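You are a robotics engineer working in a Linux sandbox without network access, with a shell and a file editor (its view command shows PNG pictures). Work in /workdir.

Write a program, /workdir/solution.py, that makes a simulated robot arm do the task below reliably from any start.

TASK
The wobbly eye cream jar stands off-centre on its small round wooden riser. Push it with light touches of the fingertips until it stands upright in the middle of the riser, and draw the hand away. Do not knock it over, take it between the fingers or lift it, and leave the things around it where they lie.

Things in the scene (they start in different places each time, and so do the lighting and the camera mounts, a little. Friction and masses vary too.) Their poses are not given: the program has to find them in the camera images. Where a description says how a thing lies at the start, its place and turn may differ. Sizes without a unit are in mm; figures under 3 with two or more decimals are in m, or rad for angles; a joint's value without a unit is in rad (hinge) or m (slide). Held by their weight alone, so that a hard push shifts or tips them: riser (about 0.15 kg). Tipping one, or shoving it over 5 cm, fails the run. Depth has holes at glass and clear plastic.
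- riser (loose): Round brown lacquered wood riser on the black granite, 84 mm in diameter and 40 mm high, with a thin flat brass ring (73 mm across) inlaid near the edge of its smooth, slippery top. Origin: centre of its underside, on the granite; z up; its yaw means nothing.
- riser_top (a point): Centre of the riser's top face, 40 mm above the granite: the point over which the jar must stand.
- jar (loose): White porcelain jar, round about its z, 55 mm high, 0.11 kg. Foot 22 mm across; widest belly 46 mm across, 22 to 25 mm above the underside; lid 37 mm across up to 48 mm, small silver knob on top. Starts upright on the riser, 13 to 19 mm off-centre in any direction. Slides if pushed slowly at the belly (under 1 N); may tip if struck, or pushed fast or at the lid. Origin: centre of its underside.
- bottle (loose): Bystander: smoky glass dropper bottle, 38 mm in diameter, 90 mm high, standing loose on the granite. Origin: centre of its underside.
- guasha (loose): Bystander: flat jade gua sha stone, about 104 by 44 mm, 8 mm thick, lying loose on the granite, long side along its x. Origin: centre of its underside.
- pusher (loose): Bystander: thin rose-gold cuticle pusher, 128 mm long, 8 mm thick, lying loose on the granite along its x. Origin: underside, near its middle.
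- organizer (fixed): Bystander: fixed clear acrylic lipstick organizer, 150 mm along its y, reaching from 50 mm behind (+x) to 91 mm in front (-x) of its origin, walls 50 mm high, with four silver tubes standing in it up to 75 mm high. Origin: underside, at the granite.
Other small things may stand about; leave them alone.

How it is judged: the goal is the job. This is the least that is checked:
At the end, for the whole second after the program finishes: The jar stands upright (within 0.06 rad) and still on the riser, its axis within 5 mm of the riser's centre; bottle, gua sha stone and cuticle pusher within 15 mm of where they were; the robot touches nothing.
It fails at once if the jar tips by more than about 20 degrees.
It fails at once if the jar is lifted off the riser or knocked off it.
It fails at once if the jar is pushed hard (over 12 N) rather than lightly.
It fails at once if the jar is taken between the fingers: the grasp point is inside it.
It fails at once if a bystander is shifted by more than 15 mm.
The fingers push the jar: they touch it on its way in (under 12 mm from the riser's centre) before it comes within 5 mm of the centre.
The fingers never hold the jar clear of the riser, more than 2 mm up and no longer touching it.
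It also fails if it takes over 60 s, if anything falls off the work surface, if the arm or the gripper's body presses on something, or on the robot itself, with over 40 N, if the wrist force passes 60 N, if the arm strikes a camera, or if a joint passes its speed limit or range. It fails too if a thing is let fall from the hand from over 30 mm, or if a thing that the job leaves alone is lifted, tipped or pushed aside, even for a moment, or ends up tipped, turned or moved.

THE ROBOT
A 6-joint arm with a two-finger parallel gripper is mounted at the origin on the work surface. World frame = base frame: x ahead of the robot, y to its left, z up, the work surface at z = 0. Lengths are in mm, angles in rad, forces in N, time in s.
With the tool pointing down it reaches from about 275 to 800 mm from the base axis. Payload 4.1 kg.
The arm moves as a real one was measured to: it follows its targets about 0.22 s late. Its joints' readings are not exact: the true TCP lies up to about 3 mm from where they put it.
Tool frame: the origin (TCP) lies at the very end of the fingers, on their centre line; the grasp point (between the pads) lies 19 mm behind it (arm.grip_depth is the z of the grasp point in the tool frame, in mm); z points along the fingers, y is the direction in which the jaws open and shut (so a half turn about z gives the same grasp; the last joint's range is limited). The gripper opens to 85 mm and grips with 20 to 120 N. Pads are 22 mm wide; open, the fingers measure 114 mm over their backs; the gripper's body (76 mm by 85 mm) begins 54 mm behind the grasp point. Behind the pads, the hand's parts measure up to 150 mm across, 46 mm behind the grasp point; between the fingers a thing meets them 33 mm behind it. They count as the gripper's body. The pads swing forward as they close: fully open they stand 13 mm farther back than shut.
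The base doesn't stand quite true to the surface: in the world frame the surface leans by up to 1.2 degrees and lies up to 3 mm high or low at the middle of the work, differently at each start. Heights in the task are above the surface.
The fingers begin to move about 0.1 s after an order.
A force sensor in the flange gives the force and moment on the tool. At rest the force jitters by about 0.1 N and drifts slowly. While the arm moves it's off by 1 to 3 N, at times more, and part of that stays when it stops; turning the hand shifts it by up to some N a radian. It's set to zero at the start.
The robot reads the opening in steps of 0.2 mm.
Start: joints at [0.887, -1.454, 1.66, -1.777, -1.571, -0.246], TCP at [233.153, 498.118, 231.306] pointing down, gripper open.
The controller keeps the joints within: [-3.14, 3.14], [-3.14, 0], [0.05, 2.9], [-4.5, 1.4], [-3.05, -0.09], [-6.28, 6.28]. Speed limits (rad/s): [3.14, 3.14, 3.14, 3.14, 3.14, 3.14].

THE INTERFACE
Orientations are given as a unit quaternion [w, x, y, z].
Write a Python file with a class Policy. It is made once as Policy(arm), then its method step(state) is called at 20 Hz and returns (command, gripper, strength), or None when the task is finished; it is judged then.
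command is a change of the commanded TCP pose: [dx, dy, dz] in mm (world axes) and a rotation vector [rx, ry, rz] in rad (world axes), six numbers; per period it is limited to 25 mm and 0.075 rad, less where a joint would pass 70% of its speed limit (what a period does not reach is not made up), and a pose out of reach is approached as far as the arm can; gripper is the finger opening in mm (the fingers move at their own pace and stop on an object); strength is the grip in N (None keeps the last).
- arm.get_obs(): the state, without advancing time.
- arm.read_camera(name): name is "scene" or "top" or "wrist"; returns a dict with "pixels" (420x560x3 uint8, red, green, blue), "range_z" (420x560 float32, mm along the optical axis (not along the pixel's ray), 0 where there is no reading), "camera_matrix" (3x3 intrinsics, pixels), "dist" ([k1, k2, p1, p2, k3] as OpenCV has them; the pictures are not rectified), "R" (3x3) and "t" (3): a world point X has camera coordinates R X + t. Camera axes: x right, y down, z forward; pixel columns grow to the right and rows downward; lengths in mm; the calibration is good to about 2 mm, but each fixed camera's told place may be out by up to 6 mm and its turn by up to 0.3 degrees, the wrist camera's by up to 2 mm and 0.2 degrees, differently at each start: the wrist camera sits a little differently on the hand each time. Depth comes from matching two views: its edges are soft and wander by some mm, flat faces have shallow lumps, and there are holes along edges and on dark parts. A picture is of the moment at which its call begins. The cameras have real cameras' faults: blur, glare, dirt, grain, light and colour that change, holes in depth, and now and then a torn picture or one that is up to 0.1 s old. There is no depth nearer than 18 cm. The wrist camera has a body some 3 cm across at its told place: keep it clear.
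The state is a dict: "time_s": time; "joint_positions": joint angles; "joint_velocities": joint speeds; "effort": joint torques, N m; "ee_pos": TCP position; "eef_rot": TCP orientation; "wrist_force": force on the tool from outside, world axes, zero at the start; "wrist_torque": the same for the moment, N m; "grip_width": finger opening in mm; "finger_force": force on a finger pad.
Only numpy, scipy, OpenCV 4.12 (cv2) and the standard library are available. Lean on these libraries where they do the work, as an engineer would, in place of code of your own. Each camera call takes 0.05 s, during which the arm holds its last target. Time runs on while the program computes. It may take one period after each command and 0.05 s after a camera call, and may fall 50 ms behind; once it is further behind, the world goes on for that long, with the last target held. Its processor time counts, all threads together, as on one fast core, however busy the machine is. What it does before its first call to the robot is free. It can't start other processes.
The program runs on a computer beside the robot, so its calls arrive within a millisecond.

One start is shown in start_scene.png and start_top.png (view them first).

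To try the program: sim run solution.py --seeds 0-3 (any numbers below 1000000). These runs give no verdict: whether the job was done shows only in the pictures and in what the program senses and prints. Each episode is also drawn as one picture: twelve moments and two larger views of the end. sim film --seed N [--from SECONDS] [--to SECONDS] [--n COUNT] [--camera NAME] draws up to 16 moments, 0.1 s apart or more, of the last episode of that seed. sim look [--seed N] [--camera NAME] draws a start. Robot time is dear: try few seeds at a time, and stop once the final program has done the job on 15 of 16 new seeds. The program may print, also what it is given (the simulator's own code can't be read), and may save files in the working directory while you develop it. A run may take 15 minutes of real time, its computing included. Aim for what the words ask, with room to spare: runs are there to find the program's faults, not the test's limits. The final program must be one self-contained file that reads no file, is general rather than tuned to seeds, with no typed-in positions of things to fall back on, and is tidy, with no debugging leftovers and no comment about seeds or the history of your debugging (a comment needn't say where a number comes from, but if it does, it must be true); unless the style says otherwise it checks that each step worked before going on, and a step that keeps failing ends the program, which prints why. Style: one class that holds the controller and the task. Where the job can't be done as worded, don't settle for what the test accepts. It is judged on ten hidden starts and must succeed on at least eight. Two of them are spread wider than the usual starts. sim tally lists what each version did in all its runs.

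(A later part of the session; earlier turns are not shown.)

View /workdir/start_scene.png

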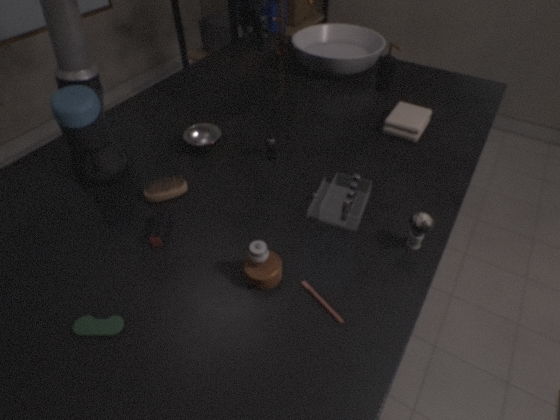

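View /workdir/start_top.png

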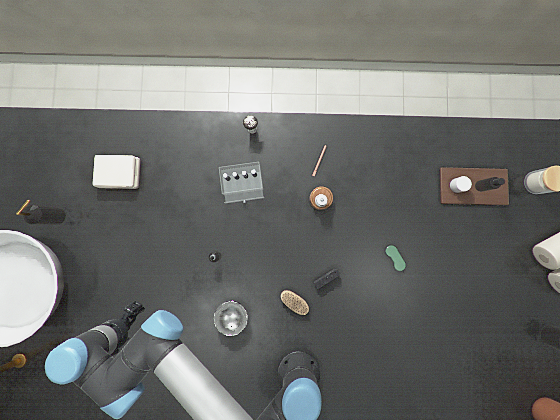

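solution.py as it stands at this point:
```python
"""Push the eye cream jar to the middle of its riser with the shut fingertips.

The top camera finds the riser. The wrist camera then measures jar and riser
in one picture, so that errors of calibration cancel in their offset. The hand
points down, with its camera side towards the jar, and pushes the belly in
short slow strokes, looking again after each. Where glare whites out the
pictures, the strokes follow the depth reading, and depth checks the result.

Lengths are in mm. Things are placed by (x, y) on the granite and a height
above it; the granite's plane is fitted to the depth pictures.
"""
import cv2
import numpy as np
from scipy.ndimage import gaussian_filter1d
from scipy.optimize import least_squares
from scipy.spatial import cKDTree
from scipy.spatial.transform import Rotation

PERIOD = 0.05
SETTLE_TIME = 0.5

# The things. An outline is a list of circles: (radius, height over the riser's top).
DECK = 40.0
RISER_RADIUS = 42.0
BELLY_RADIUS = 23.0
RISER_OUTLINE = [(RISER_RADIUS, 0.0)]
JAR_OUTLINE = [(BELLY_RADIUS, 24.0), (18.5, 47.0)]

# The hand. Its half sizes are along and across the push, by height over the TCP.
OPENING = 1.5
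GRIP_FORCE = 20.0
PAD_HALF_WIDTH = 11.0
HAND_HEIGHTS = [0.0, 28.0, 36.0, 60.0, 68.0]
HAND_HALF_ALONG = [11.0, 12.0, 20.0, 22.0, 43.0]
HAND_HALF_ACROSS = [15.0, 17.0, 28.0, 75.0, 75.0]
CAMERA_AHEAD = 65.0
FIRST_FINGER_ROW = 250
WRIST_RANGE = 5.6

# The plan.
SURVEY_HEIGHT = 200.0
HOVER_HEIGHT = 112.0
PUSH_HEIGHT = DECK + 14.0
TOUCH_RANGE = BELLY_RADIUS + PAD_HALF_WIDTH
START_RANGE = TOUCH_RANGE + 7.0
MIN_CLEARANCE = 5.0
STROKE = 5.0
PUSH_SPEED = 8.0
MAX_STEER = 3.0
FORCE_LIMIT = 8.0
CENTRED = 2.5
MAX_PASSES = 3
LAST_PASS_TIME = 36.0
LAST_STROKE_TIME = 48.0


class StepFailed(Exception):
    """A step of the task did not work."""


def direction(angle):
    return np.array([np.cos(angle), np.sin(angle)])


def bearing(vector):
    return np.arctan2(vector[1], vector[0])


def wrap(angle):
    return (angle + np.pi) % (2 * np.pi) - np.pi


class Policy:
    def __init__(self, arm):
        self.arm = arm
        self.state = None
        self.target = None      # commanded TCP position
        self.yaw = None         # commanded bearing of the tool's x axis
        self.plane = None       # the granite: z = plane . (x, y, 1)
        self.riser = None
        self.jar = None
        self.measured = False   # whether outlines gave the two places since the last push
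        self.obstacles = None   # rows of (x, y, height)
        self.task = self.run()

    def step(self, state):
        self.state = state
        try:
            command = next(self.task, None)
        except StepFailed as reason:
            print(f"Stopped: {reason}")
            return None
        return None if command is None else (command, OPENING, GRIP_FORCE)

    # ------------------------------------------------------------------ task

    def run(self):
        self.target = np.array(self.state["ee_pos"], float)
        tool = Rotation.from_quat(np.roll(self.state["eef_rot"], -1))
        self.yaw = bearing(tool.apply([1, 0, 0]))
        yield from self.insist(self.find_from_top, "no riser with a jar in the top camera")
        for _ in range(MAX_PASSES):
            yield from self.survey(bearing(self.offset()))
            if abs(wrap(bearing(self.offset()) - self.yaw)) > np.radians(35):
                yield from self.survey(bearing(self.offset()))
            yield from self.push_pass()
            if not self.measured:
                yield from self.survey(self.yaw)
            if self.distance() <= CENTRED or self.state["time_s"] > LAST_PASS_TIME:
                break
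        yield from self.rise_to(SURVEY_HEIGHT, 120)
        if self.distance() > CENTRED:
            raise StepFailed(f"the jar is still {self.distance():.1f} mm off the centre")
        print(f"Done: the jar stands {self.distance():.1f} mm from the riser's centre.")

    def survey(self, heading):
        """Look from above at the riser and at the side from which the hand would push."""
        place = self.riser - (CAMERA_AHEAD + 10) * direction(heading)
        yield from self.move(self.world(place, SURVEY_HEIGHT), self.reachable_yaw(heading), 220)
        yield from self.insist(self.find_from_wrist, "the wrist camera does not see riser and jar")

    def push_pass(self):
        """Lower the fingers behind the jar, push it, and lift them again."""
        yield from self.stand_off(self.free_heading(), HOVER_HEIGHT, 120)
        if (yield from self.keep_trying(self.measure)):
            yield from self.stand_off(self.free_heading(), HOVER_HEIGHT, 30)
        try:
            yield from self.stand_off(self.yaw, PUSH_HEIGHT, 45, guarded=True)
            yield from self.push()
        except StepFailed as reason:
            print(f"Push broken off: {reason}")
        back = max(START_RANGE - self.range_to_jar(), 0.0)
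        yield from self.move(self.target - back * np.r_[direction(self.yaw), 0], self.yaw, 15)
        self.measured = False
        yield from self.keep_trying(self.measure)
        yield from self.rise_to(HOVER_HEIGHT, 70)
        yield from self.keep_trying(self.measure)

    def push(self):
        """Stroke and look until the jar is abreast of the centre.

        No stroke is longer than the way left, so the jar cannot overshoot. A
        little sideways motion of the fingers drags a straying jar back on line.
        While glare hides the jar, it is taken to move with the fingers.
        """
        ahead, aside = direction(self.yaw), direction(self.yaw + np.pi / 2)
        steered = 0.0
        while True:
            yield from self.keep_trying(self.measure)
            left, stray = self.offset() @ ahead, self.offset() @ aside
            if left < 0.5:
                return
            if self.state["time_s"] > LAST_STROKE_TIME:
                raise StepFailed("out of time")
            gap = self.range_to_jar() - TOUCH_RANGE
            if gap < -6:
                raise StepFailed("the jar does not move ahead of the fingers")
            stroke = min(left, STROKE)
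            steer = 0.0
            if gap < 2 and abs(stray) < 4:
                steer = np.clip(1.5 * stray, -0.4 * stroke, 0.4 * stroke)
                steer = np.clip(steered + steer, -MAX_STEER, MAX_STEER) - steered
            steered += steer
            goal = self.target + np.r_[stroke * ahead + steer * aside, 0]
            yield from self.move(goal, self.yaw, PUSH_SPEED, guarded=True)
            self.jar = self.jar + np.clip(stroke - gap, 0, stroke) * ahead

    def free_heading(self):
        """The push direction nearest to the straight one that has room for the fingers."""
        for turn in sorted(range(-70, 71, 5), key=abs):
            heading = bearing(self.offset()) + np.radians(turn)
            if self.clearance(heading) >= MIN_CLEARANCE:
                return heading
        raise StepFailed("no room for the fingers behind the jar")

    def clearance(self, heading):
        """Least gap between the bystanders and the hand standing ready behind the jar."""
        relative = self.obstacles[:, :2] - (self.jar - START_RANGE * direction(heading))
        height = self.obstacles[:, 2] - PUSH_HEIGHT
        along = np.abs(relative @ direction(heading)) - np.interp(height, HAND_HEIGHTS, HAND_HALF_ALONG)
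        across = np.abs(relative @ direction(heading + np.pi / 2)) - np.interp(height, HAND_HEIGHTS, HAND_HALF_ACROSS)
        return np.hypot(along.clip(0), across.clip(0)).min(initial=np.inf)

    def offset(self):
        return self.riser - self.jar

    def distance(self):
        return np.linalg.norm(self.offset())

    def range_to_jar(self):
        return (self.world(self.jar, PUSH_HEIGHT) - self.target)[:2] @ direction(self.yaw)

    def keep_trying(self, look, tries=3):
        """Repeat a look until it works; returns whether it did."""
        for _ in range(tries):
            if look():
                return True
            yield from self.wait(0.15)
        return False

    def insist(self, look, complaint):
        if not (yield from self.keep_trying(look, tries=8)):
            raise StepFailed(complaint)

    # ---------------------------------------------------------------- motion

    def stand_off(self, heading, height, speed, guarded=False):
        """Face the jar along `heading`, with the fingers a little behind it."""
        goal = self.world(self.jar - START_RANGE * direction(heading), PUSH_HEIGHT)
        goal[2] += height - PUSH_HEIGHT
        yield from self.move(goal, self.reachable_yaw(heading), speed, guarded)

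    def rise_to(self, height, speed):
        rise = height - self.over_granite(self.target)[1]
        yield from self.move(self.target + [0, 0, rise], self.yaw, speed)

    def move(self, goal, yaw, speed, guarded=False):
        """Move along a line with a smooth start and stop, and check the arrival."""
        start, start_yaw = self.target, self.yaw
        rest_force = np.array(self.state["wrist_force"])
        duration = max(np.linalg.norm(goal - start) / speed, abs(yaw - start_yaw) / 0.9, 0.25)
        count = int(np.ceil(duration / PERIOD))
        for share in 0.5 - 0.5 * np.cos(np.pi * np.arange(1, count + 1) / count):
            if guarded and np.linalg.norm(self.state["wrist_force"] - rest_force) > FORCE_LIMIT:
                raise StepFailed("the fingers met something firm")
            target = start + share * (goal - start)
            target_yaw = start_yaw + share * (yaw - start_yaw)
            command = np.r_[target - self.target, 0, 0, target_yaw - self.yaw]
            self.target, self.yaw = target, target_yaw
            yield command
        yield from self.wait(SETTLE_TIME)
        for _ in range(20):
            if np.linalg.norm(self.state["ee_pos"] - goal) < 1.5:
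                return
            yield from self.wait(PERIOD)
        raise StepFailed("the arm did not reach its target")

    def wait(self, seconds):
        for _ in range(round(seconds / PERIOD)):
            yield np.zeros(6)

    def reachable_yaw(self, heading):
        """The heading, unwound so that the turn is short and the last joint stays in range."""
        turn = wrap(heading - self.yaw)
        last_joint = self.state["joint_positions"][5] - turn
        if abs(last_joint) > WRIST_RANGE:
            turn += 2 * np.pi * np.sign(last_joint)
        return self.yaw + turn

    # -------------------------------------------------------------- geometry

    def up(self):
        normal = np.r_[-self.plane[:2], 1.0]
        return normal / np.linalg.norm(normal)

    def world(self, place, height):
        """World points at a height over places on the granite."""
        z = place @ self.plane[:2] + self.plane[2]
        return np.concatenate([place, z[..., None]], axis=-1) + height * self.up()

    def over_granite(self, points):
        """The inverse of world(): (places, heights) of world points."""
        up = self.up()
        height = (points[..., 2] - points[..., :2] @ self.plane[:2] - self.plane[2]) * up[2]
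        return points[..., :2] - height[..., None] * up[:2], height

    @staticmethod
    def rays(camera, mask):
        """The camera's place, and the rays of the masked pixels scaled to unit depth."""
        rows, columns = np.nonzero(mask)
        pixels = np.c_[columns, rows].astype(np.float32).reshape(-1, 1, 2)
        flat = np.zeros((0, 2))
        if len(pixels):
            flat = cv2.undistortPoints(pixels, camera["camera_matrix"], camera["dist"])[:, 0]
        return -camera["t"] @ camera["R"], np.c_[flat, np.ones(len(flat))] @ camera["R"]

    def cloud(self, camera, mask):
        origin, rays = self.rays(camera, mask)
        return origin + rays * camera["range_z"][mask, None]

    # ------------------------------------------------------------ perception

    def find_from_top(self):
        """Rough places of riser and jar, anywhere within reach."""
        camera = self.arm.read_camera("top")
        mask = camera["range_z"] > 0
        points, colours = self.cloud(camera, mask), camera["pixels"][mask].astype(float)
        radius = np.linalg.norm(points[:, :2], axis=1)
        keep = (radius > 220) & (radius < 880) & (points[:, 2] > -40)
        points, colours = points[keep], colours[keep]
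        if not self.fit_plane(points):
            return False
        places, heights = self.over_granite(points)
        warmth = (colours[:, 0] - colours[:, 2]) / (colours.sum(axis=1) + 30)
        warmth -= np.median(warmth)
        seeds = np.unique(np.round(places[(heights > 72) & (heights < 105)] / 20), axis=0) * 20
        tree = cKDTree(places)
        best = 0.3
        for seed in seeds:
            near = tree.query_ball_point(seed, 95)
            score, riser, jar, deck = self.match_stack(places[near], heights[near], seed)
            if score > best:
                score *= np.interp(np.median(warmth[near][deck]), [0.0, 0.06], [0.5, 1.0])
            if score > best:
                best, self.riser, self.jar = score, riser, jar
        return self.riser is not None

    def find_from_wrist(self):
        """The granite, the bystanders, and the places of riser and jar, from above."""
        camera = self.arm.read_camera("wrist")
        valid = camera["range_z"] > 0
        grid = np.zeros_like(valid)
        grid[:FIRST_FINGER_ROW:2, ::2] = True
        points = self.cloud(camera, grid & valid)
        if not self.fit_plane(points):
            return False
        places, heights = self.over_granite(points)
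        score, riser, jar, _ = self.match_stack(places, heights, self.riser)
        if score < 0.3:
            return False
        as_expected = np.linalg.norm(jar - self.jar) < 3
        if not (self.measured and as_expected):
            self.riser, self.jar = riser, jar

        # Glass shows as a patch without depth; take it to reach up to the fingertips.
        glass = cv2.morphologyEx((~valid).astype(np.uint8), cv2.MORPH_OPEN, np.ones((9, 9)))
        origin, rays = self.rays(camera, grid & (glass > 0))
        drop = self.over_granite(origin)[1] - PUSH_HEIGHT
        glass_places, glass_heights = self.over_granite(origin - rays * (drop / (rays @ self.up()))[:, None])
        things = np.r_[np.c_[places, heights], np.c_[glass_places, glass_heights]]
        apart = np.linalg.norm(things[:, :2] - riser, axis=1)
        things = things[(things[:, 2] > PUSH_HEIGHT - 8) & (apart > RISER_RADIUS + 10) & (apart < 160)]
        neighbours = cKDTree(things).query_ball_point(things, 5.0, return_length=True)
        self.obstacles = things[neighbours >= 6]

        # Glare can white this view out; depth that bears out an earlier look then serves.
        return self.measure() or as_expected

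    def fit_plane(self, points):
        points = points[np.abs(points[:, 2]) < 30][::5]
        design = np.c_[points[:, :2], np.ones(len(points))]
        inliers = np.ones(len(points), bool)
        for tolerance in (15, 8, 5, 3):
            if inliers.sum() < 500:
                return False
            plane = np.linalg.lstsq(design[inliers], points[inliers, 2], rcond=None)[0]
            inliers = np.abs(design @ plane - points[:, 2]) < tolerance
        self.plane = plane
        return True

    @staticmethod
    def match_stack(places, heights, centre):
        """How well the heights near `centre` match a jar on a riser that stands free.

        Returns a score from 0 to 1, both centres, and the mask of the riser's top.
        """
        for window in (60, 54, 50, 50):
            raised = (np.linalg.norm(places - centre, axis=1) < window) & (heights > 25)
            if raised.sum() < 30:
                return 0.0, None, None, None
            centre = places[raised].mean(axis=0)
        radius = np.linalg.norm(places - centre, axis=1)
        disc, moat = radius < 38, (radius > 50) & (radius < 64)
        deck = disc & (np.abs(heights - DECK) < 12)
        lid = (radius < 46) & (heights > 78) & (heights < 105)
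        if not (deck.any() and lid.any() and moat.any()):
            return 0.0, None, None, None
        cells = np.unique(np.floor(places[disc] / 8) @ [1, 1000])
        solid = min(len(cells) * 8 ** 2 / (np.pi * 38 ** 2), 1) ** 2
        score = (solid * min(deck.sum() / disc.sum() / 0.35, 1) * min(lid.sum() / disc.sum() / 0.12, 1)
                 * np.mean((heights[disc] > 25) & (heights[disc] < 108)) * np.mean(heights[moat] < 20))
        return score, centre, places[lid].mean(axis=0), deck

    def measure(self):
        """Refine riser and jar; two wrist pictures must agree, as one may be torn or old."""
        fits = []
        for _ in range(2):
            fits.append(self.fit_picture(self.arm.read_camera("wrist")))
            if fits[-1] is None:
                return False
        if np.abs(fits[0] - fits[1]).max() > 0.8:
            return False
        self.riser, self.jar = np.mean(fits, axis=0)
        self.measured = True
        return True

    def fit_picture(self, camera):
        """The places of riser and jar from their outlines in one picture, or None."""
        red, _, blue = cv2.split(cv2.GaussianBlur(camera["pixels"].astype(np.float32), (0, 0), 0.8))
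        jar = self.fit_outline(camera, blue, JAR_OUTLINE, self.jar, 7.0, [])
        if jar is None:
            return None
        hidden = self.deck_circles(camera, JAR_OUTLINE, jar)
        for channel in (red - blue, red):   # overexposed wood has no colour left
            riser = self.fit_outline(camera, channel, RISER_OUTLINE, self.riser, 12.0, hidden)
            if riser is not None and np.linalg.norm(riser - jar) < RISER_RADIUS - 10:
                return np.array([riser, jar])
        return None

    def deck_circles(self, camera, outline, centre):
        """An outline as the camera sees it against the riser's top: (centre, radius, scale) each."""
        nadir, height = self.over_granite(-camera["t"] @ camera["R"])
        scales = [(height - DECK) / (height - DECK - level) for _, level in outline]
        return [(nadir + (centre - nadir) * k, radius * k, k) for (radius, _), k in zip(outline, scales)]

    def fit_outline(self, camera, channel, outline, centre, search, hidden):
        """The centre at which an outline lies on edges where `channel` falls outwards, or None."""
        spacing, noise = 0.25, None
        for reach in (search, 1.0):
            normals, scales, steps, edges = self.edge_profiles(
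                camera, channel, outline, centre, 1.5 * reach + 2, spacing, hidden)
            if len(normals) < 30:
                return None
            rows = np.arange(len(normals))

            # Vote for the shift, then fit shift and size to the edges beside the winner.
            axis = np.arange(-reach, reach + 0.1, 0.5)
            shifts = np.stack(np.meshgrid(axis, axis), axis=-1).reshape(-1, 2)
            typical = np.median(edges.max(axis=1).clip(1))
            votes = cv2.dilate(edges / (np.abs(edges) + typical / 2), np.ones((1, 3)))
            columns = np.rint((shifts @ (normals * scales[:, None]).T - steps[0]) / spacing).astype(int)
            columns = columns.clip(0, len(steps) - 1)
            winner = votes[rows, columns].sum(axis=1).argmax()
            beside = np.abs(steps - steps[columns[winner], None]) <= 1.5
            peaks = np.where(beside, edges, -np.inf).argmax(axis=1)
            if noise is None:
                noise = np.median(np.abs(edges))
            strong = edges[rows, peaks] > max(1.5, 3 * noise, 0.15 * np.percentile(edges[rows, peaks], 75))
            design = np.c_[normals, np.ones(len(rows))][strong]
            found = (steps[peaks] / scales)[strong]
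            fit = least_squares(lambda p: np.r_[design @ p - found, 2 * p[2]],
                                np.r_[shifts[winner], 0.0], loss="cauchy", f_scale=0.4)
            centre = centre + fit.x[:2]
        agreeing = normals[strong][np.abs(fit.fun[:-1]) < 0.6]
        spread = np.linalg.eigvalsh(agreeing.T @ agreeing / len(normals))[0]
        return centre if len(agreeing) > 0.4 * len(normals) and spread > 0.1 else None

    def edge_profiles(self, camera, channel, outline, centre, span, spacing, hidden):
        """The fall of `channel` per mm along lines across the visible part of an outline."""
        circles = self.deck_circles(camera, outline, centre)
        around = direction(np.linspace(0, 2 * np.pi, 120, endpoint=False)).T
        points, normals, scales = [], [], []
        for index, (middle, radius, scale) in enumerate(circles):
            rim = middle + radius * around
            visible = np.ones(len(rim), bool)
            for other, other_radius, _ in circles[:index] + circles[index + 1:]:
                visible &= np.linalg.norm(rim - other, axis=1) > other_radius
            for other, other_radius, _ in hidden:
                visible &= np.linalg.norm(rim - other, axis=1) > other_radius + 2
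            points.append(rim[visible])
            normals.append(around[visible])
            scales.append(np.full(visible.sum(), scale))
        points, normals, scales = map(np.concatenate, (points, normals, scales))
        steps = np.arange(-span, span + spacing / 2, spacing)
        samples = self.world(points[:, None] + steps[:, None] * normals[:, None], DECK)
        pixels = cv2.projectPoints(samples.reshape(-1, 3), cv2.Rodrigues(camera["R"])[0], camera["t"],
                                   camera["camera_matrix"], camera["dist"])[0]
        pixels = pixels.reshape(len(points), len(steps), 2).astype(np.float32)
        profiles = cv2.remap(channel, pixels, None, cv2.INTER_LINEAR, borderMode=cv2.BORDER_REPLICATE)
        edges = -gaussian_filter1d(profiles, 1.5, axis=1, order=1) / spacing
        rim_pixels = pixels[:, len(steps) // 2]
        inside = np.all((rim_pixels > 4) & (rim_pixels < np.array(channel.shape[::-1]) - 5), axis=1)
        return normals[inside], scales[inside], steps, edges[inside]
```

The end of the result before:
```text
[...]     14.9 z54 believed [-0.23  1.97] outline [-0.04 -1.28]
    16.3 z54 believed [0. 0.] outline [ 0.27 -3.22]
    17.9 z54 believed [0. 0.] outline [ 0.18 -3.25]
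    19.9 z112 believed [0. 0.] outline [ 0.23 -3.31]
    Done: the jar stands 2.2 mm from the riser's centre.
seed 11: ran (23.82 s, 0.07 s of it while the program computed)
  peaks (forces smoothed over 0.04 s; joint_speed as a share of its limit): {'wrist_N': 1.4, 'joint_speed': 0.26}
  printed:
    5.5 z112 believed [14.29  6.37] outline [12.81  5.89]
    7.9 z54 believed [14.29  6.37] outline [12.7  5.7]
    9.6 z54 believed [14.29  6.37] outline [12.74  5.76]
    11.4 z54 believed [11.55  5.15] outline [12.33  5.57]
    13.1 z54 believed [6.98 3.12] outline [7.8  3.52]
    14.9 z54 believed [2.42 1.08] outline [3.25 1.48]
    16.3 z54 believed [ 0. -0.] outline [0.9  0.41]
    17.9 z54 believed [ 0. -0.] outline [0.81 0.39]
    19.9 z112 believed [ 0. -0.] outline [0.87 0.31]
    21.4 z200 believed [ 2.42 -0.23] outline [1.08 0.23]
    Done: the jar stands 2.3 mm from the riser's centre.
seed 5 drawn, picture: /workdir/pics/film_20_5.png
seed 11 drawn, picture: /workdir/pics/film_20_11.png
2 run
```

```bash
cd /workdir; python3 - <<'E'
s=open('solution.py').read()
s=s.replace('''        print(f"Done: the jar stands {self.distance():.1f} mm from the riser's centre.")''','''        source = "its outline" if self.measured else "depth alone"
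        print(f"Done: by {source}, the jar stands {self.distance():.1f} mm from the riser's centre.")''')
s=s.replace('''        seeds = np.unique''','''        candidates = np.unique''').replace('for seed in seeds','for candidate in candidates').replace('point(seed,','point(candidate,').replace('[near], seed)','[near], candidate)')
open('solution.py','w').write(s)
E
sed -n 1,245p solution.py; grep -n -i "seed\|dbg" solution.py; sim run solution.py --seeds 100-107
```

```text
"""Push the eye cream jar to the middle of its riser with the shut fingertips.

The top camera finds the riser. The wrist camera then measures jar and riser
in one picture, so that errors of calibration cancel in their offset. The hand
points down, with its camera side towards the jar, and pushes the belly in
short slow strokes, looking again after each. Where glare whites out the
pictures, the strokes follow the depth reading, and depth checks the result.

Lengths are in mm. Things are placed by (x, y) on the granite and a height
above it; the granite's plane is fitted to the depth pictures.
"""
import cv2
import numpy as np
from scipy.ndimage import gaussian_filter1d
from scipy.optimize import least_squares
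from scipy.spatial import cKDTree
from scipy.spatial.transform import Rotation

PERIOD = 0.05
SETTLE_TIME = 0.5

# The things. An outline is a list of circles: (radius, height over the riser's top).
DECK = 40.0
RISER_RADIUS = 42.0
BELLY_RADIUS = 23.0
RISER_OUTLINE = [(RISER_RADIUS, 0.0)]
JAR_OUTLINE = [(BELLY_RADIUS, 24.0), (18.5, 47.0)]

# The hand. Its half sizes are along and across the push, by height over the TCP.
OPENING = 1.5
GRIP_FORCE = 20.0
PAD_HALF_WIDTH = 11.0
HAND_HEIGHTS = [0.0, 28.0, 36.0, 60.0, 68.0]
HAND_HALF_ALONG = [11.0, 12.0, 20.0, 22.0, 43.0]
HAND_HALF_ACROSS = [15.0, 17.0, 28.0, 75.0, 75.0]
CAMERA_AHEAD = 65.0
FIRST_FINGER_ROW = 250
WRIST_RANGE = 5.6

# The plan.
SURVEY_HEIGHT = 200.0
HOVER_HEIGHT = 112.0
PUSH_HEIGHT = DECK + 14.0
TOUCH_RANGE = BELLY_RADIUS + PAD_HALF_WIDTH
START_RANGE = TOUCH_RANGE + 7.0
MIN_CLEARANCE = 5.0
STROKE = 5.0
PUSH_SPEED = 8.0
MAX_STEER = 3.0
FORCE_LIMIT = 8.0
CENTRED = 2.5
MAX_PASSES = 3
LAST_PASS_TIME = 36.0
LAST_STROKE_TIME = 48.0


class StepFailed(Exception):
    """A step of the task did not work."""


def direction(angle):
    return np.array([np.cos(angle), np.sin(angle)])


def bearing(vector):
    return np.arctan2(vector[1], vector[0])


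def wrap(angle):
    return (angle + np.pi) % (2 * np.pi) - np.pi


class Policy:
    def __init__(self, arm):
        self.arm = arm
        self.state = None
        self.target = None      # commanded TCP position
        self.yaw = None         # commanded bearing of the tool's x axis
        self.plane = None       # the granite: z = plane . (x, y, 1)
        self.riser = None
        self.jar = None
        self.measured = False   # whether outlines gave the two places since the last push
        self.obstacles = None   # rows of (x, y, height)
        self.task = self.run()

    def step(self, state):
        self.state = state
        try:
            command = next(self.task, None)
        except StepFailed as reason:
            print(f"Stopped: {reason}")
            return None
        return None if command is None else (command, OPENING, GRIP_FORCE)

    # ------------------------------------------------------------------ task

    def run(self):
        self.target = np.array(self.state["ee_pos"], float)
        tool = Rotation.from_quat(np.roll(self.state["eef_rot"], -1))
        self.yaw = bearing(tool.apply([1, 0, 0]))
        yield from self.insist(self.find_from_top, "no riser with a jar in the top camera")
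        for _ in range(MAX_PASSES):
            yield from self.survey(bearing(self.offset()))
            if abs(wrap(bearing(self.offset()) - self.yaw)) > np.radians(35):
                yield from self.survey(bearing(self.offset()))
            yield from self.push_pass()
            if not self.measured:
                yield from self.survey(self.yaw)
            if self.distance() <= CENTRED or self.state["time_s"] > LAST_PASS_TIME:
                break
        yield from self.rise_to(SURVEY_HEIGHT, 120)
        if self.distance() > CENTRED:
            raise StepFailed(f"the jar is still {self.distance():.1f} mm off the centre")
        source = "its outline" if self.measured else "depth alone"
        print(f"Done: by {source}, the jar stands {self.distance():.1f} mm from the riser's centre.")

    def survey(self, heading):
        """Look from above at the riser and at the side from which the hand would push."""
        place = self.riser - (CAMERA_AHEAD + 10) * direction(heading)
        yield from self.move(self.world(place, SURVEY_HEIGHT), self.reachable_yaw(heading), 220)
        yield from self.insist(self.find_from_wrist, "the wrist camera does not see riser and jar")

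    def push_pass(self):
        """Lower the fingers behind the jar, push it, and lift them again."""
        yield from self.stand_off(self.free_heading(), HOVER_HEIGHT, 120)
        if (yield from self.keep_trying(self.measure)):
            yield from self.stand_off(self.free_heading(), HOVER_HEIGHT, 30)
        try:
            yield from self.stand_off(self.yaw, PUSH_HEIGHT, 45, guarded=True)
            yield from self.push()
        except StepFailed as reason:
            print(f"Push broken off: {reason}")
        back = max(START_RANGE - self.range_to_jar(), 0.0)
        yield from self.move(self.target - back * np.r_[direction(self.yaw), 0], self.yaw, 15)
        self.measured = False
        yield from self.keep_trying(self.measure)
        yield from self.rise_to(HOVER_HEIGHT, 70)
        yield from self.keep_trying(self.measure)

    def push(self):
        """Stroke and look until the jar is abreast of the centre.

        No stroke is longer than the way left, so the jar cannot overshoot. A
        little sideways motion of the fingers drags a straying jar back on line.
        While glare hides the jar, it is taken to move with the fingers.
        """
        ahead, aside = direction(self.yaw), direction(self.yaw + np.pi / 2)
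        steered = 0.0
        while True:
            yield from self.keep_trying(self.measure)
            left, stray = self.offset() @ ahead, self.offset() @ aside
            if left < 0.5:
                return
            if self.state["time_s"] > LAST_STROKE_TIME:
                raise StepFailed("out of time")
            gap = self.range_to_jar() - TOUCH_RANGE
            if gap < -6:
                raise StepFailed("the jar does not move ahead of the fingers")
            stroke = min(left, STROKE)
            steer = 0.0
            if gap < 2 and abs(stray) < 4:
                steer = np.clip(1.5 * stray, -0.4 * stroke, 0.4 * stroke)
                steer = np.clip(steered + steer, -MAX_STEER, MAX_STEER) - steered
            steered += steer
            goal = self.target + np.r_[stroke * ahead + steer * aside, 0]
            yield from self.move(goal, self.yaw, PUSH_SPEED, guarded=True)
            self.jar = self.jar + np.clip(stroke - gap, 0, stroke) * ahead

    def free_heading(self):
        """The push direction nearest to the straight one that has room for the fingers."""
        for turn in sorted(range(-70, 71, 5), key=abs):
            heading = bearing(self.offset()) + np.radians(turn)
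            if self.clearance(heading) >= MIN_CLEARANCE:
                return heading
        raise StepFailed("no room for the fingers behind the jar")

    def clearance(self, heading):
        """Least gap between the bystanders and the hand standing ready behind the jar."""
        relative = self.obstacles[:, :2] - (self.jar - START_RANGE * direction(heading))
        height = self.obstacles[:, 2] - PUSH_HEIGHT
        along = np.abs(relative @ direction(heading)) - np.interp(height, HAND_HEIGHTS, HAND_HALF_ALONG)
        across = np.abs(relative @ direction(heading + np.pi / 2)) - np.interp(height, HAND_HEIGHTS, HAND_HALF_ACROSS)
        return np.hypot(along.clip(0), across.clip(0)).min(initial=np.inf)

    def offset(self):
        return self.riser - self.jar

    def distance(self):
        return np.linalg.norm(self.offset())

    def range_to_jar(self):
        return (self.world(self.jar, PUSH_HEIGHT) - self.target)[:2] @ direction(self.yaw)

    def keep_trying(self, look, tries=3):
        """Repeat a look until it works; returns whether it did."""
        for _ in range(tries):
            if look():
                return True
            yield from self.wait(0.15)
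        return False

    def insist(self, look, complaint):
        if not (yield from self.keep_trying(look, tries=8)):
            raise StepFailed(complaint)

    # ---------------------------------------------------------------- motion

    def stand_off(self, heading, height, speed, guarded=False):
        """Face the jar along `heading`, with the fingers a little behind it."""
        goal = self.world(self.jar - START_RANGE * direction(heading), PUSH_HEIGHT)
        goal[2] += height - PUSH_HEIGHT
        yield from self.move(goal, self.reachable_yaw(heading), speed, guarded)

    def rise_to(self, height, speed):
        rise = height - self.over_granite(self.target)[1]
        yield from self.move(self.target + [0, 0, rise], self.yaw, speed)

    def move(self, goal, yaw, speed, guarded=False):
        """Move along a line with a smooth start and stop, and check the arrival."""
        start, start_yaw = self.target, self.yaw
        rest_force = np.array(self.state["wrist_force"])
        duration = max(np.linalg.norm(goal - start) / speed, abs(yaw - start_yaw) / 0.9, 0.25)
        count = int(np.ceil(duration / PERIOD))
        for share in 0.5 - 0.5 * np.cos(np.pi * np.arange(1, count + 1) / count):
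            if guarded and np.linalg.norm(self.state["wrist_force"] - rest_force) > FORCE_LIMIT:
                raise StepFailed("the fingers met something firm")
            target = start + share * (goal - start)
            target_yaw = start_yaw + share * (yaw - start_yaw)
            command = np.r_[target - self.target, 0, 0, target_yaw - self.yaw]
            self.target, self.yaw = target, target_yaw
            yield command
        yield from self.wait(SETTLE_TIME)
        for _ in range(20):
            if np.linalg.norm(self.state["ee_pos"] - goal) < 1.5:
                return
            yield from self.wait(PERIOD)
        raise StepFailed("the arm did not reach its target")

    def wait(self, seconds):
        for _ in range(round(seconds / PERIOD)):
            yield np.zeros(6)

    def reachable_yaw(self, heading):
        """The heading, unwound so that the turn is short and the last joint stays in range."""
        turn = wrap(heading - self.yaw)
seed 100: ran (20.21 s, 0.11 s of it while the program computed)
  peaks (forces smoothed over 0.04 s; joint_speed as a share of its limit): {'wrist_N': 0.64, 'joint_speed': 0.27}
  printed:
    Done: by its outline, the jar stands 0.1 mm from the riser's centre.
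seed 101: ran (19.29 s, 0.14 s of it while the program computed)
  peaks (forces smoothed over 0.04 s; joint_speed as a share of its limit): {'wrist_N': 0.7, 'joint_speed': 0.6}
  printed:
    Done: by its outline, the jar stands 0.5 mm from the riser's centre.
seed 102: ran (18.72 s, 0.12 s of it while the program computed)
  peaks (forces smoothed over 0.04 s; joint_speed as a share of its limit): {'wrist_N': 0.66, 'joint_speed': 0.38}
  printed:
    Done: by its outline, the jar stands 0.6 mm from the riser's centre.
seed 103: ran (19.59 s, 0.14 s of it while the program computed)
  peaks (forces smoothed over 0.04 s; joint_speed as a share of its limit): {'wrist_N': 0.66, 'joint_speed': 0.27}
  printed:
    Done: by its outline, the jar stands 0.3 mm from the riser's centre.
seed 104: ran (18.6 s)
  peaks (forces smoothed over 0.04 s; joint_speed as a share of its limit): {'wrist_N': 0.68, 'joint_speed': 0.2}
  printed:
    Done: by its outline, the jar stands 0.3 mm from the riser's centre.
seed 105: ran (18.0 s)
  peaks (forces smoothed over 0.04 s; joint_speed as a share of its limit): {'wrist_N': 0.66, 'joint_speed': 0.56}
  printed:
    Done: by its outline, the jar stands 0.1 mm from the riser's centre.
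seed 106: ran (19.62 s, 0.12 s of it while the program computed)
  peaks (forces smoothed over 0.04 s; joint_speed as a share of its limit): {'wrist_N': 0.66, 'joint_speed': 0.46}
  printed:
    Done: by its outline, the jar stands 0.4 mm from the riser's centre.
seed 107: ran (19.41 s, 0.11 s of it while the program computed)
  peaks (forces smoothed over 0.04 s; joint_speed as a share of its limit): {'wrist_N': 0.72, 'joint_speed': 0.27}
  printed:
    Done: by its outline, the jar stands 0.2 mm from the riser's centre.
seed 100 drawn, picture: /workdir/pics/film_28_100.png
seed 101 drawn, picture: /workdir/pics/film_28_101.png
seed 102 drawn, picture: /workdir/pics/film_28_102.png
seed 103 drawn, picture: /workdir/pics/film_28_103.png
seed 104 drawn, picture: /workdir/pics/film_28_104.png
seed 105 drawn, picture: /workdir/pics/film_28_105.png
seed 106 drawn, picture: /workdir/pics/film_28_106.png
seed 107 drawn, picture: /workdir/pics/film_28_107.png
8 run
```

```bash
cd /workdir; python3 - <<'E'
import numpy as np
for v,w in((220,.9),(200,.65)):
    R=[]
    for x in range(380,721,20):
      for y in range(-240,281,40):
        for t in np.linspace(-np.pi,np.pi,73):
            h=1.133+t;g=np.array([x,y])-75*np.array([np.cos(h),np.sin(h)]);s=np.array([233,498])
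            n=int(np.ceil(max(np.linalg.norm(g-s)/v,abs(t)/w)/.05));a=.5-.5*np.cos(np.pi*np.arange(n+1)/n)
            p=s+a[:,None]*(g-s);q1=np.arctan2(p[:,1],p[:,0])-np.arcsin(134/np.hypot(*p.T))
            R.append(abs(np.diff(q1-a*t)).max()/.05/3.14)
    R=np.array(R);print(v,w,R.max(),(R>.7).mean())
E
python3 -c "
import cv2,numpy as np
cv2.imwrite('a.png',np.vstack([np.hstack([cv2.imread('pics/film_28_%d.png'%s)[675:,:600][:400,60:510] for s in range(r,r+4)]) for r in (100,104)]))"
```

View /workdir/a.png

```text
220 0.9 0.7571745606310566 0.0060882800608828
200 0.65 0.5942934081778476 0.0
```

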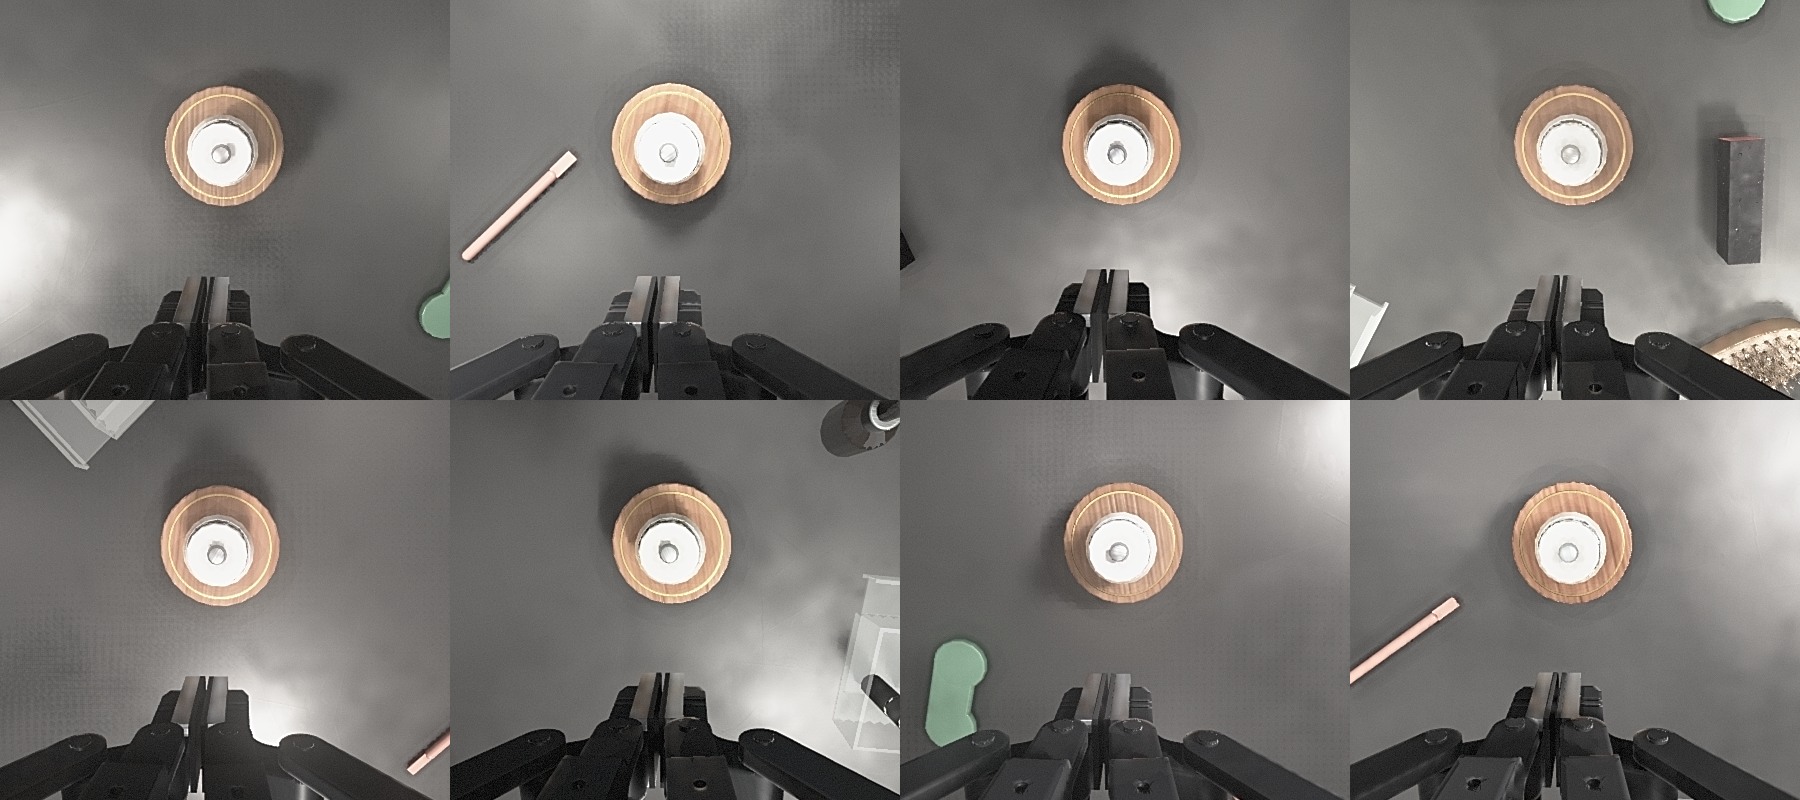

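```bash
cd /workdir; python3 - <<'E'
s=open('solution.py').read()
def rep(a,b):
    global s
    assert s.count(a)==1,a
    s=s.replace(a,b)
rep('abs(yaw - start_yaw) / 0.9','abs(yaw - start_yaw) / TURN_SPEED')
rep('self.reachable_yaw(heading), 220)','self.reachable_yaw(heading), TRAVEL_SPEED)')
rep('PUSH_SPEED = 8.0\n','TRAVEL_SPEED = 200.0\nTURN_SPEED = 0.65\nPUSH_SPEED = 8.0\n')
rep('so the jar cannot overshoot. A','so as not to overshoot. A')
open('solution.py','w').write(s)
E
sim run solution.py --seeds 200-207 | grep -v "printed\|drawn"
```

```text
seed 200: ran (19.23 s, 0.13 s of it while the program computed)
  peaks (forces smoothed over 0.04 s; joint_speed as a share of its limit): {'wrist_N': 0.68, 'joint_speed': 0.24}
    Done: by its outline, the jar stands 0.7 mm from the riser's centre.
seed 201: ran (19.87 s, 0.17 s of it while the program computed)
  peaks (forces smoothed over 0.04 s; joint_speed as a share of its limit): {'wrist_N': 0.68, 'joint_speed': 0.49}
    Done: by its outline, the jar stands 0.4 mm from the riser's centre.
seed 202: ran (20.57 s, 0.12 s of it while the program computed)
  peaks (forces smoothed over 0.04 s; joint_speed as a share of its limit): {'wrist_N': 0.65, 'joint_speed': 0.42}
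    Done: by its outline, the jar stands 0.2 mm from the riser's centre.
seed 203: ran (19.67 s, 0.12 s of it while the program computed)
  peaks (forces smoothed over 0.04 s; joint_speed as a share of its limit): {'wrist_N': 0.69, 'joint_speed': 0.26}
    Done: by its outline, the jar stands 0.2 mm from the riser's centre.
seed 204: ran (18.45 s)
  peaks (forces smoothed over 0.04 s; joint_speed as a share of its limit): {'wrist_N': 0.67, 'joint_speed': 0.25}
    Done: by its outline, the jar stands 0.9 mm from the riser's centre.
seed 205: ran (19.1 s, 0.05 s of it while the program computed)
  peaks (forces smoothed over 0.04 s; joint_speed as a share of its limit): {'wrist_N': 0.68, 'joint_speed': 0.27}
    Done: by its outline, the jar stands 0.3 mm from the riser's centre.
seed 206: ran (19.61 s, 0.06 s of it while the program computed)
  peaks (forces smoothed over 0.04 s; joint_speed as a share of its limit): {'wrist_N': 0.67, 'joint_speed': 0.29}
    Done: by its outline, the jar stands 0.8 mm from the riser's centre.
seed 207: ran (19.3 s)
  peaks (forces smoothed over 0.04 s; joint_speed as a share of its limit): {'wrist_N': 0.7, 'joint_speed': 0.48}
    Done: by its outline, the jar stands 0.3 mm from the riser's centre.
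8 run
```

```bash
cd /workdir; sim run solution.py --seeds 208-215 | grep -v "printed\|drawn"; python3 -c "
import cv2,numpy as np,glob
L=lambda s:cv2.imread(glob.glob('pics/film_*_%d.png'%s)[0])
cv2.imwrite('a.png',np.vstack([np.hstack([L(s)[675:,:600][:300,60:510] for s in range(r,r+4)]) for r in (200,204,208,212)]))
cv2.imwrite('b.png',np.vstack([np.hstack([np.hstack([L(s)[30:190,60:290],L(s)[480:640,960:1190]]) for s in range(r,r+4)]) for r in (200,204,208,212)]))"; sim film --seed 212 --from 9 --to 16 --n 12 --camera wrist; sim tally
```

View /workdir/a.png

View /workdir/b.png

```text
seed 208: ran (20.02 s, 0.23 s of it while the program computed)
  peaks (forces smoothed over 0.04 s; joint_speed as a share of its limit): {'wrist_N': 0.67, 'joint_speed': 0.44}
    Done: by its outline, the jar stands 0.7 mm from the riser's centre.
seed 209: ran (18.67 s, 0.27 s of it while the program computed)
  peaks (forces smoothed over 0.04 s; joint_speed as a share of its limit): {'wrist_N': 0.66, 'joint_speed': 0.21}
    Done: by its outline, the jar stands 0.2 mm from the riser's centre.
seed 210: ran (20.02 s, 0.07 s of it while the program computed)
  peaks (forces smoothed over 0.04 s; joint_speed as a share of its limit): {'wrist_N': 0.67, 'joint_speed': 0.46}
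    Done: by its outline, the jar stands 1.1 mm from the riser's centre.
seed 211: ran (20.52 s, 0.17 s of it while the program computed)
  peaks (forces smoothed over 0.04 s; joint_speed as a share of its limit): {'wrist_N': 0.7, 'joint_speed': 0.2}
    Done: by its outline, the jar stands 0.3 mm from the riser's centre.
seed 212: ran (20.15 s, 0.05 s of it while the program computed)
  peaks (forces smoothed over 0.04 s; joint_speed as a share of its limit): {'wrist_N': 0.65, 'joint_speed': 0.19}
    Done: by its outline, the jar stands 0.3 mm from the riser's centre.
seed 213: ran (19.07 s, 0.12 s of it while the program computed)
  peaks (forces smoothed over 0.04 s; joint_speed as a share of its limit): {'wrist_N': 0.67, 'joint_speed': 0.44}
    Done: by its outline, the jar stands 0.3 mm from the riser's centre.
seed 214: ran (18.42 s, 0.07 s of it while the program computed)
  peaks (forces smoothed over 0.04 s; joint_speed as a share of its limit): {'wrist_N': 0.65, 'joint_speed': 0.2}
    Done: by its outline, the jar stands 0.2 mm from the riser's centre.
seed 215: ran (19.45 s, 0.1 s of it while the program computed)
  peaks (forces smoothed over 0.04 s; joint_speed as a share of its limit): {'wrist_N': 0.66, 'joint_speed': 0.17}
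    Done: by its outline, the jar stands 0.6 mm from the riser's centre.
8 run
picture: /workdir/pics/part_0_212.png
version 1, probe.py: 6 runs, on seeds 0-5; peak wrist force 0 N, highest fall 0 mm, largest shift of a thing to be left alone 0 mm
version 2, probe2.py: 3 runs, on seeds 0,2,4; peak wrist force 1 N, highest fall 0 mm, largest shift of a thing to be left alone 0 mm
version 3, dev.py: 3 runs, on seeds 0-1,8; peak wrist force 1 N, highest fall 0 mm, largest shift of a thing to be left alone 0 mm
version 4, dev.py: 4 runs, on seeds 5,9,11,23; peak wrist force 1 N, highest fall 0 mm, largest shift of a thing to be left alone 0 mm
version 5, dev.py: 2 runs, on seeds 0,3; peak wrist force 1 N, highest fall 0 mm, largest shift of a thing to be left alone 0 mm
version 6, dev.py: 2 runs, on seeds 5,11; peak wrist force 1 N, highest fall 0 mm, largest shift of a thing to be left alone 0 mm
version 7, solution.py: 8 runs, on seeds 100-107; peak wrist force 1 N, highest fall 0 mm, largest shift of a thing to be left alone 0 mm
version 8, solution.py as it stands: 16 runs, on seeds 200-215; peak wrist force 1 N, highest fall 0 mm, largest shift of a thing to be left alone 0 mm
```

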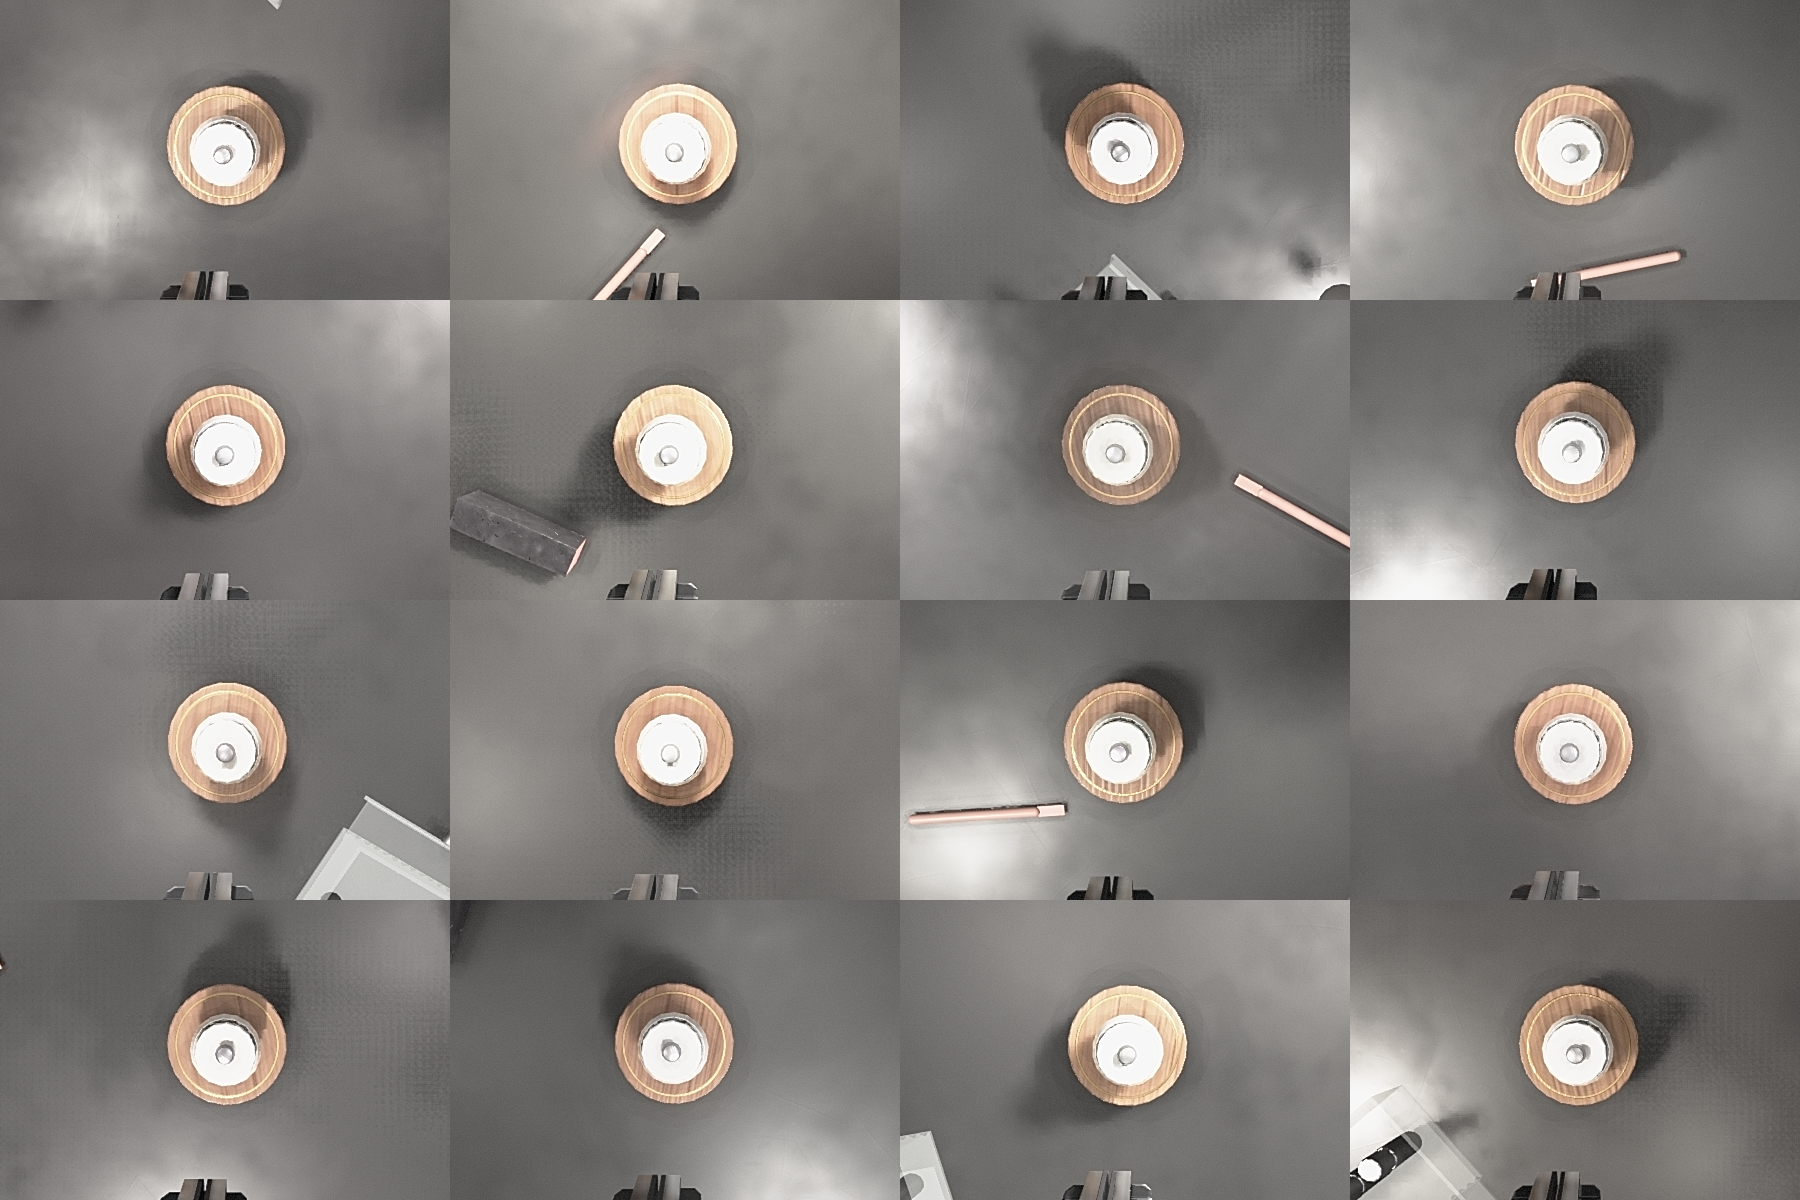

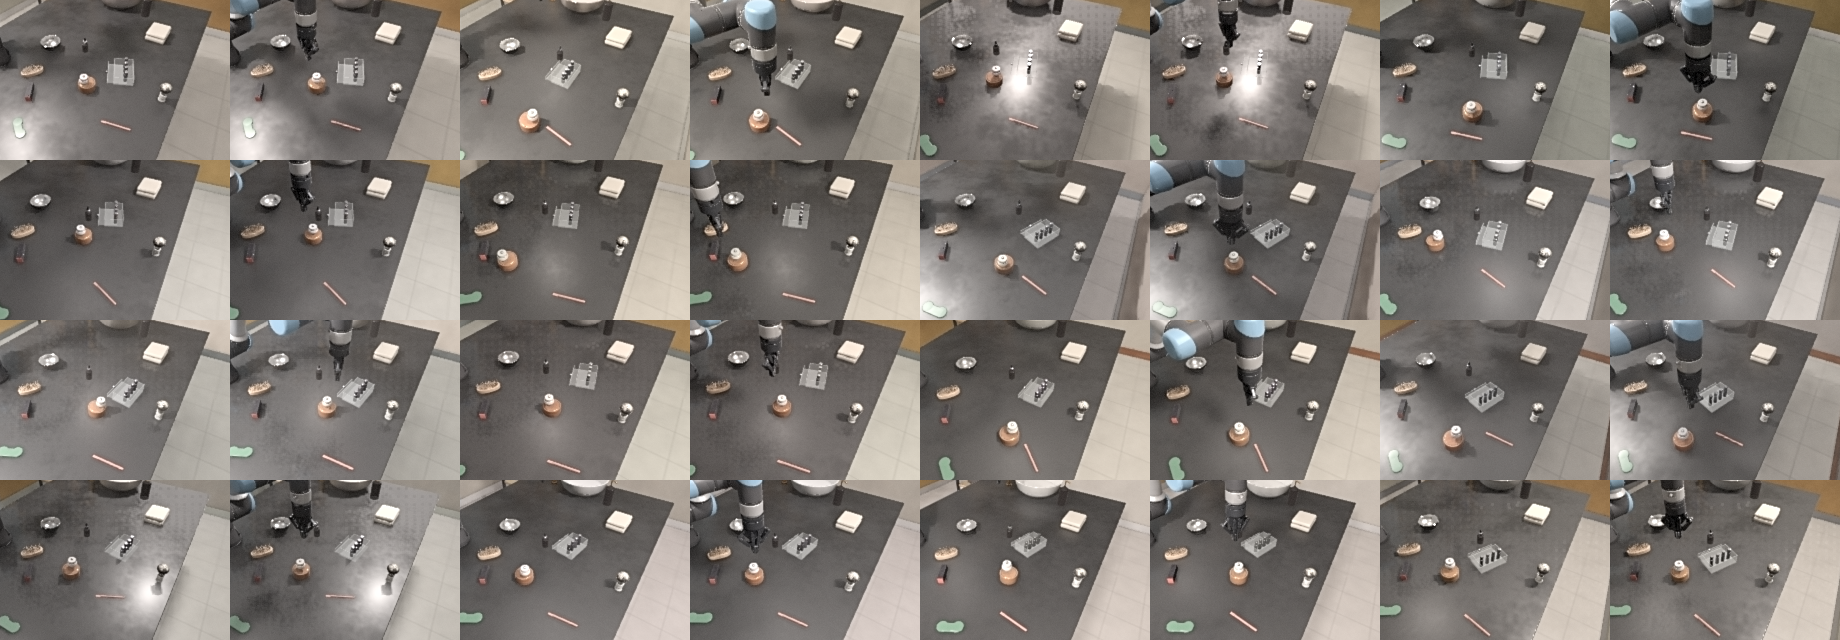

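View /workdir/pics/part_0_212.png

```bash
cd /workdir; rm -rf d dev.py dbg.txt probe.py probe2.py coarse.py off.py stress.py t.py v1.py v2.py v3.py a.png b.png c.png __pycache__; ls; grep -n "open(\|pickle\|seed" solution.py
```

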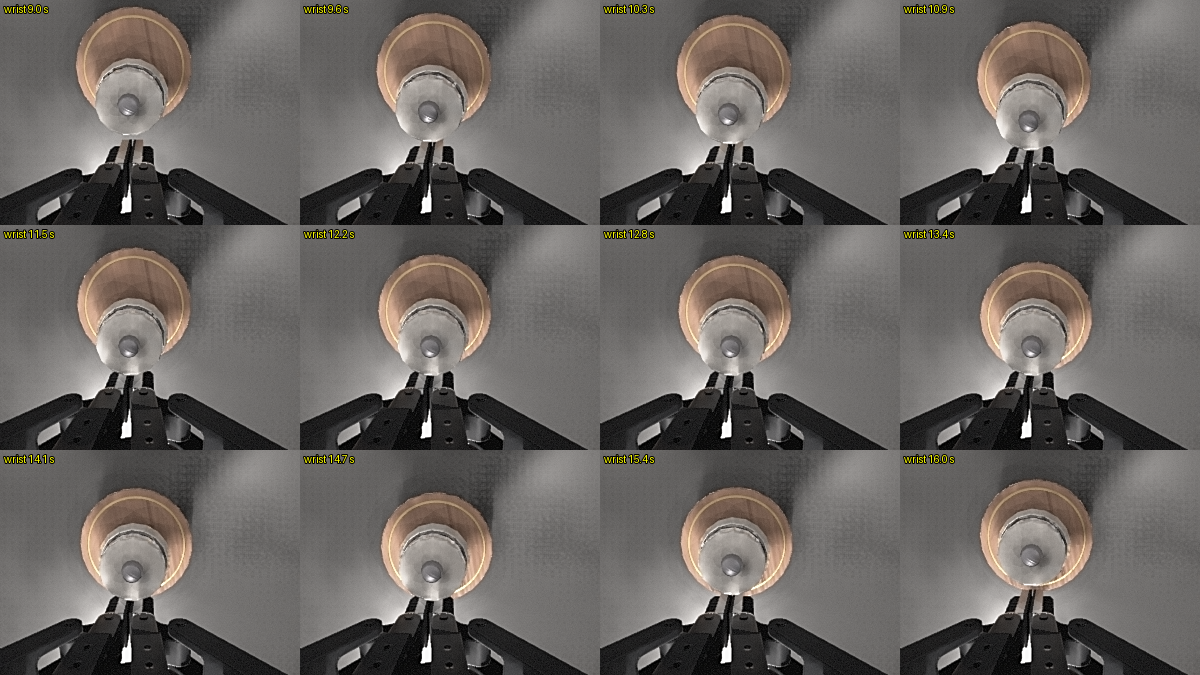

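```text
pics
solution.py
start_scene.png
start_top.png
```

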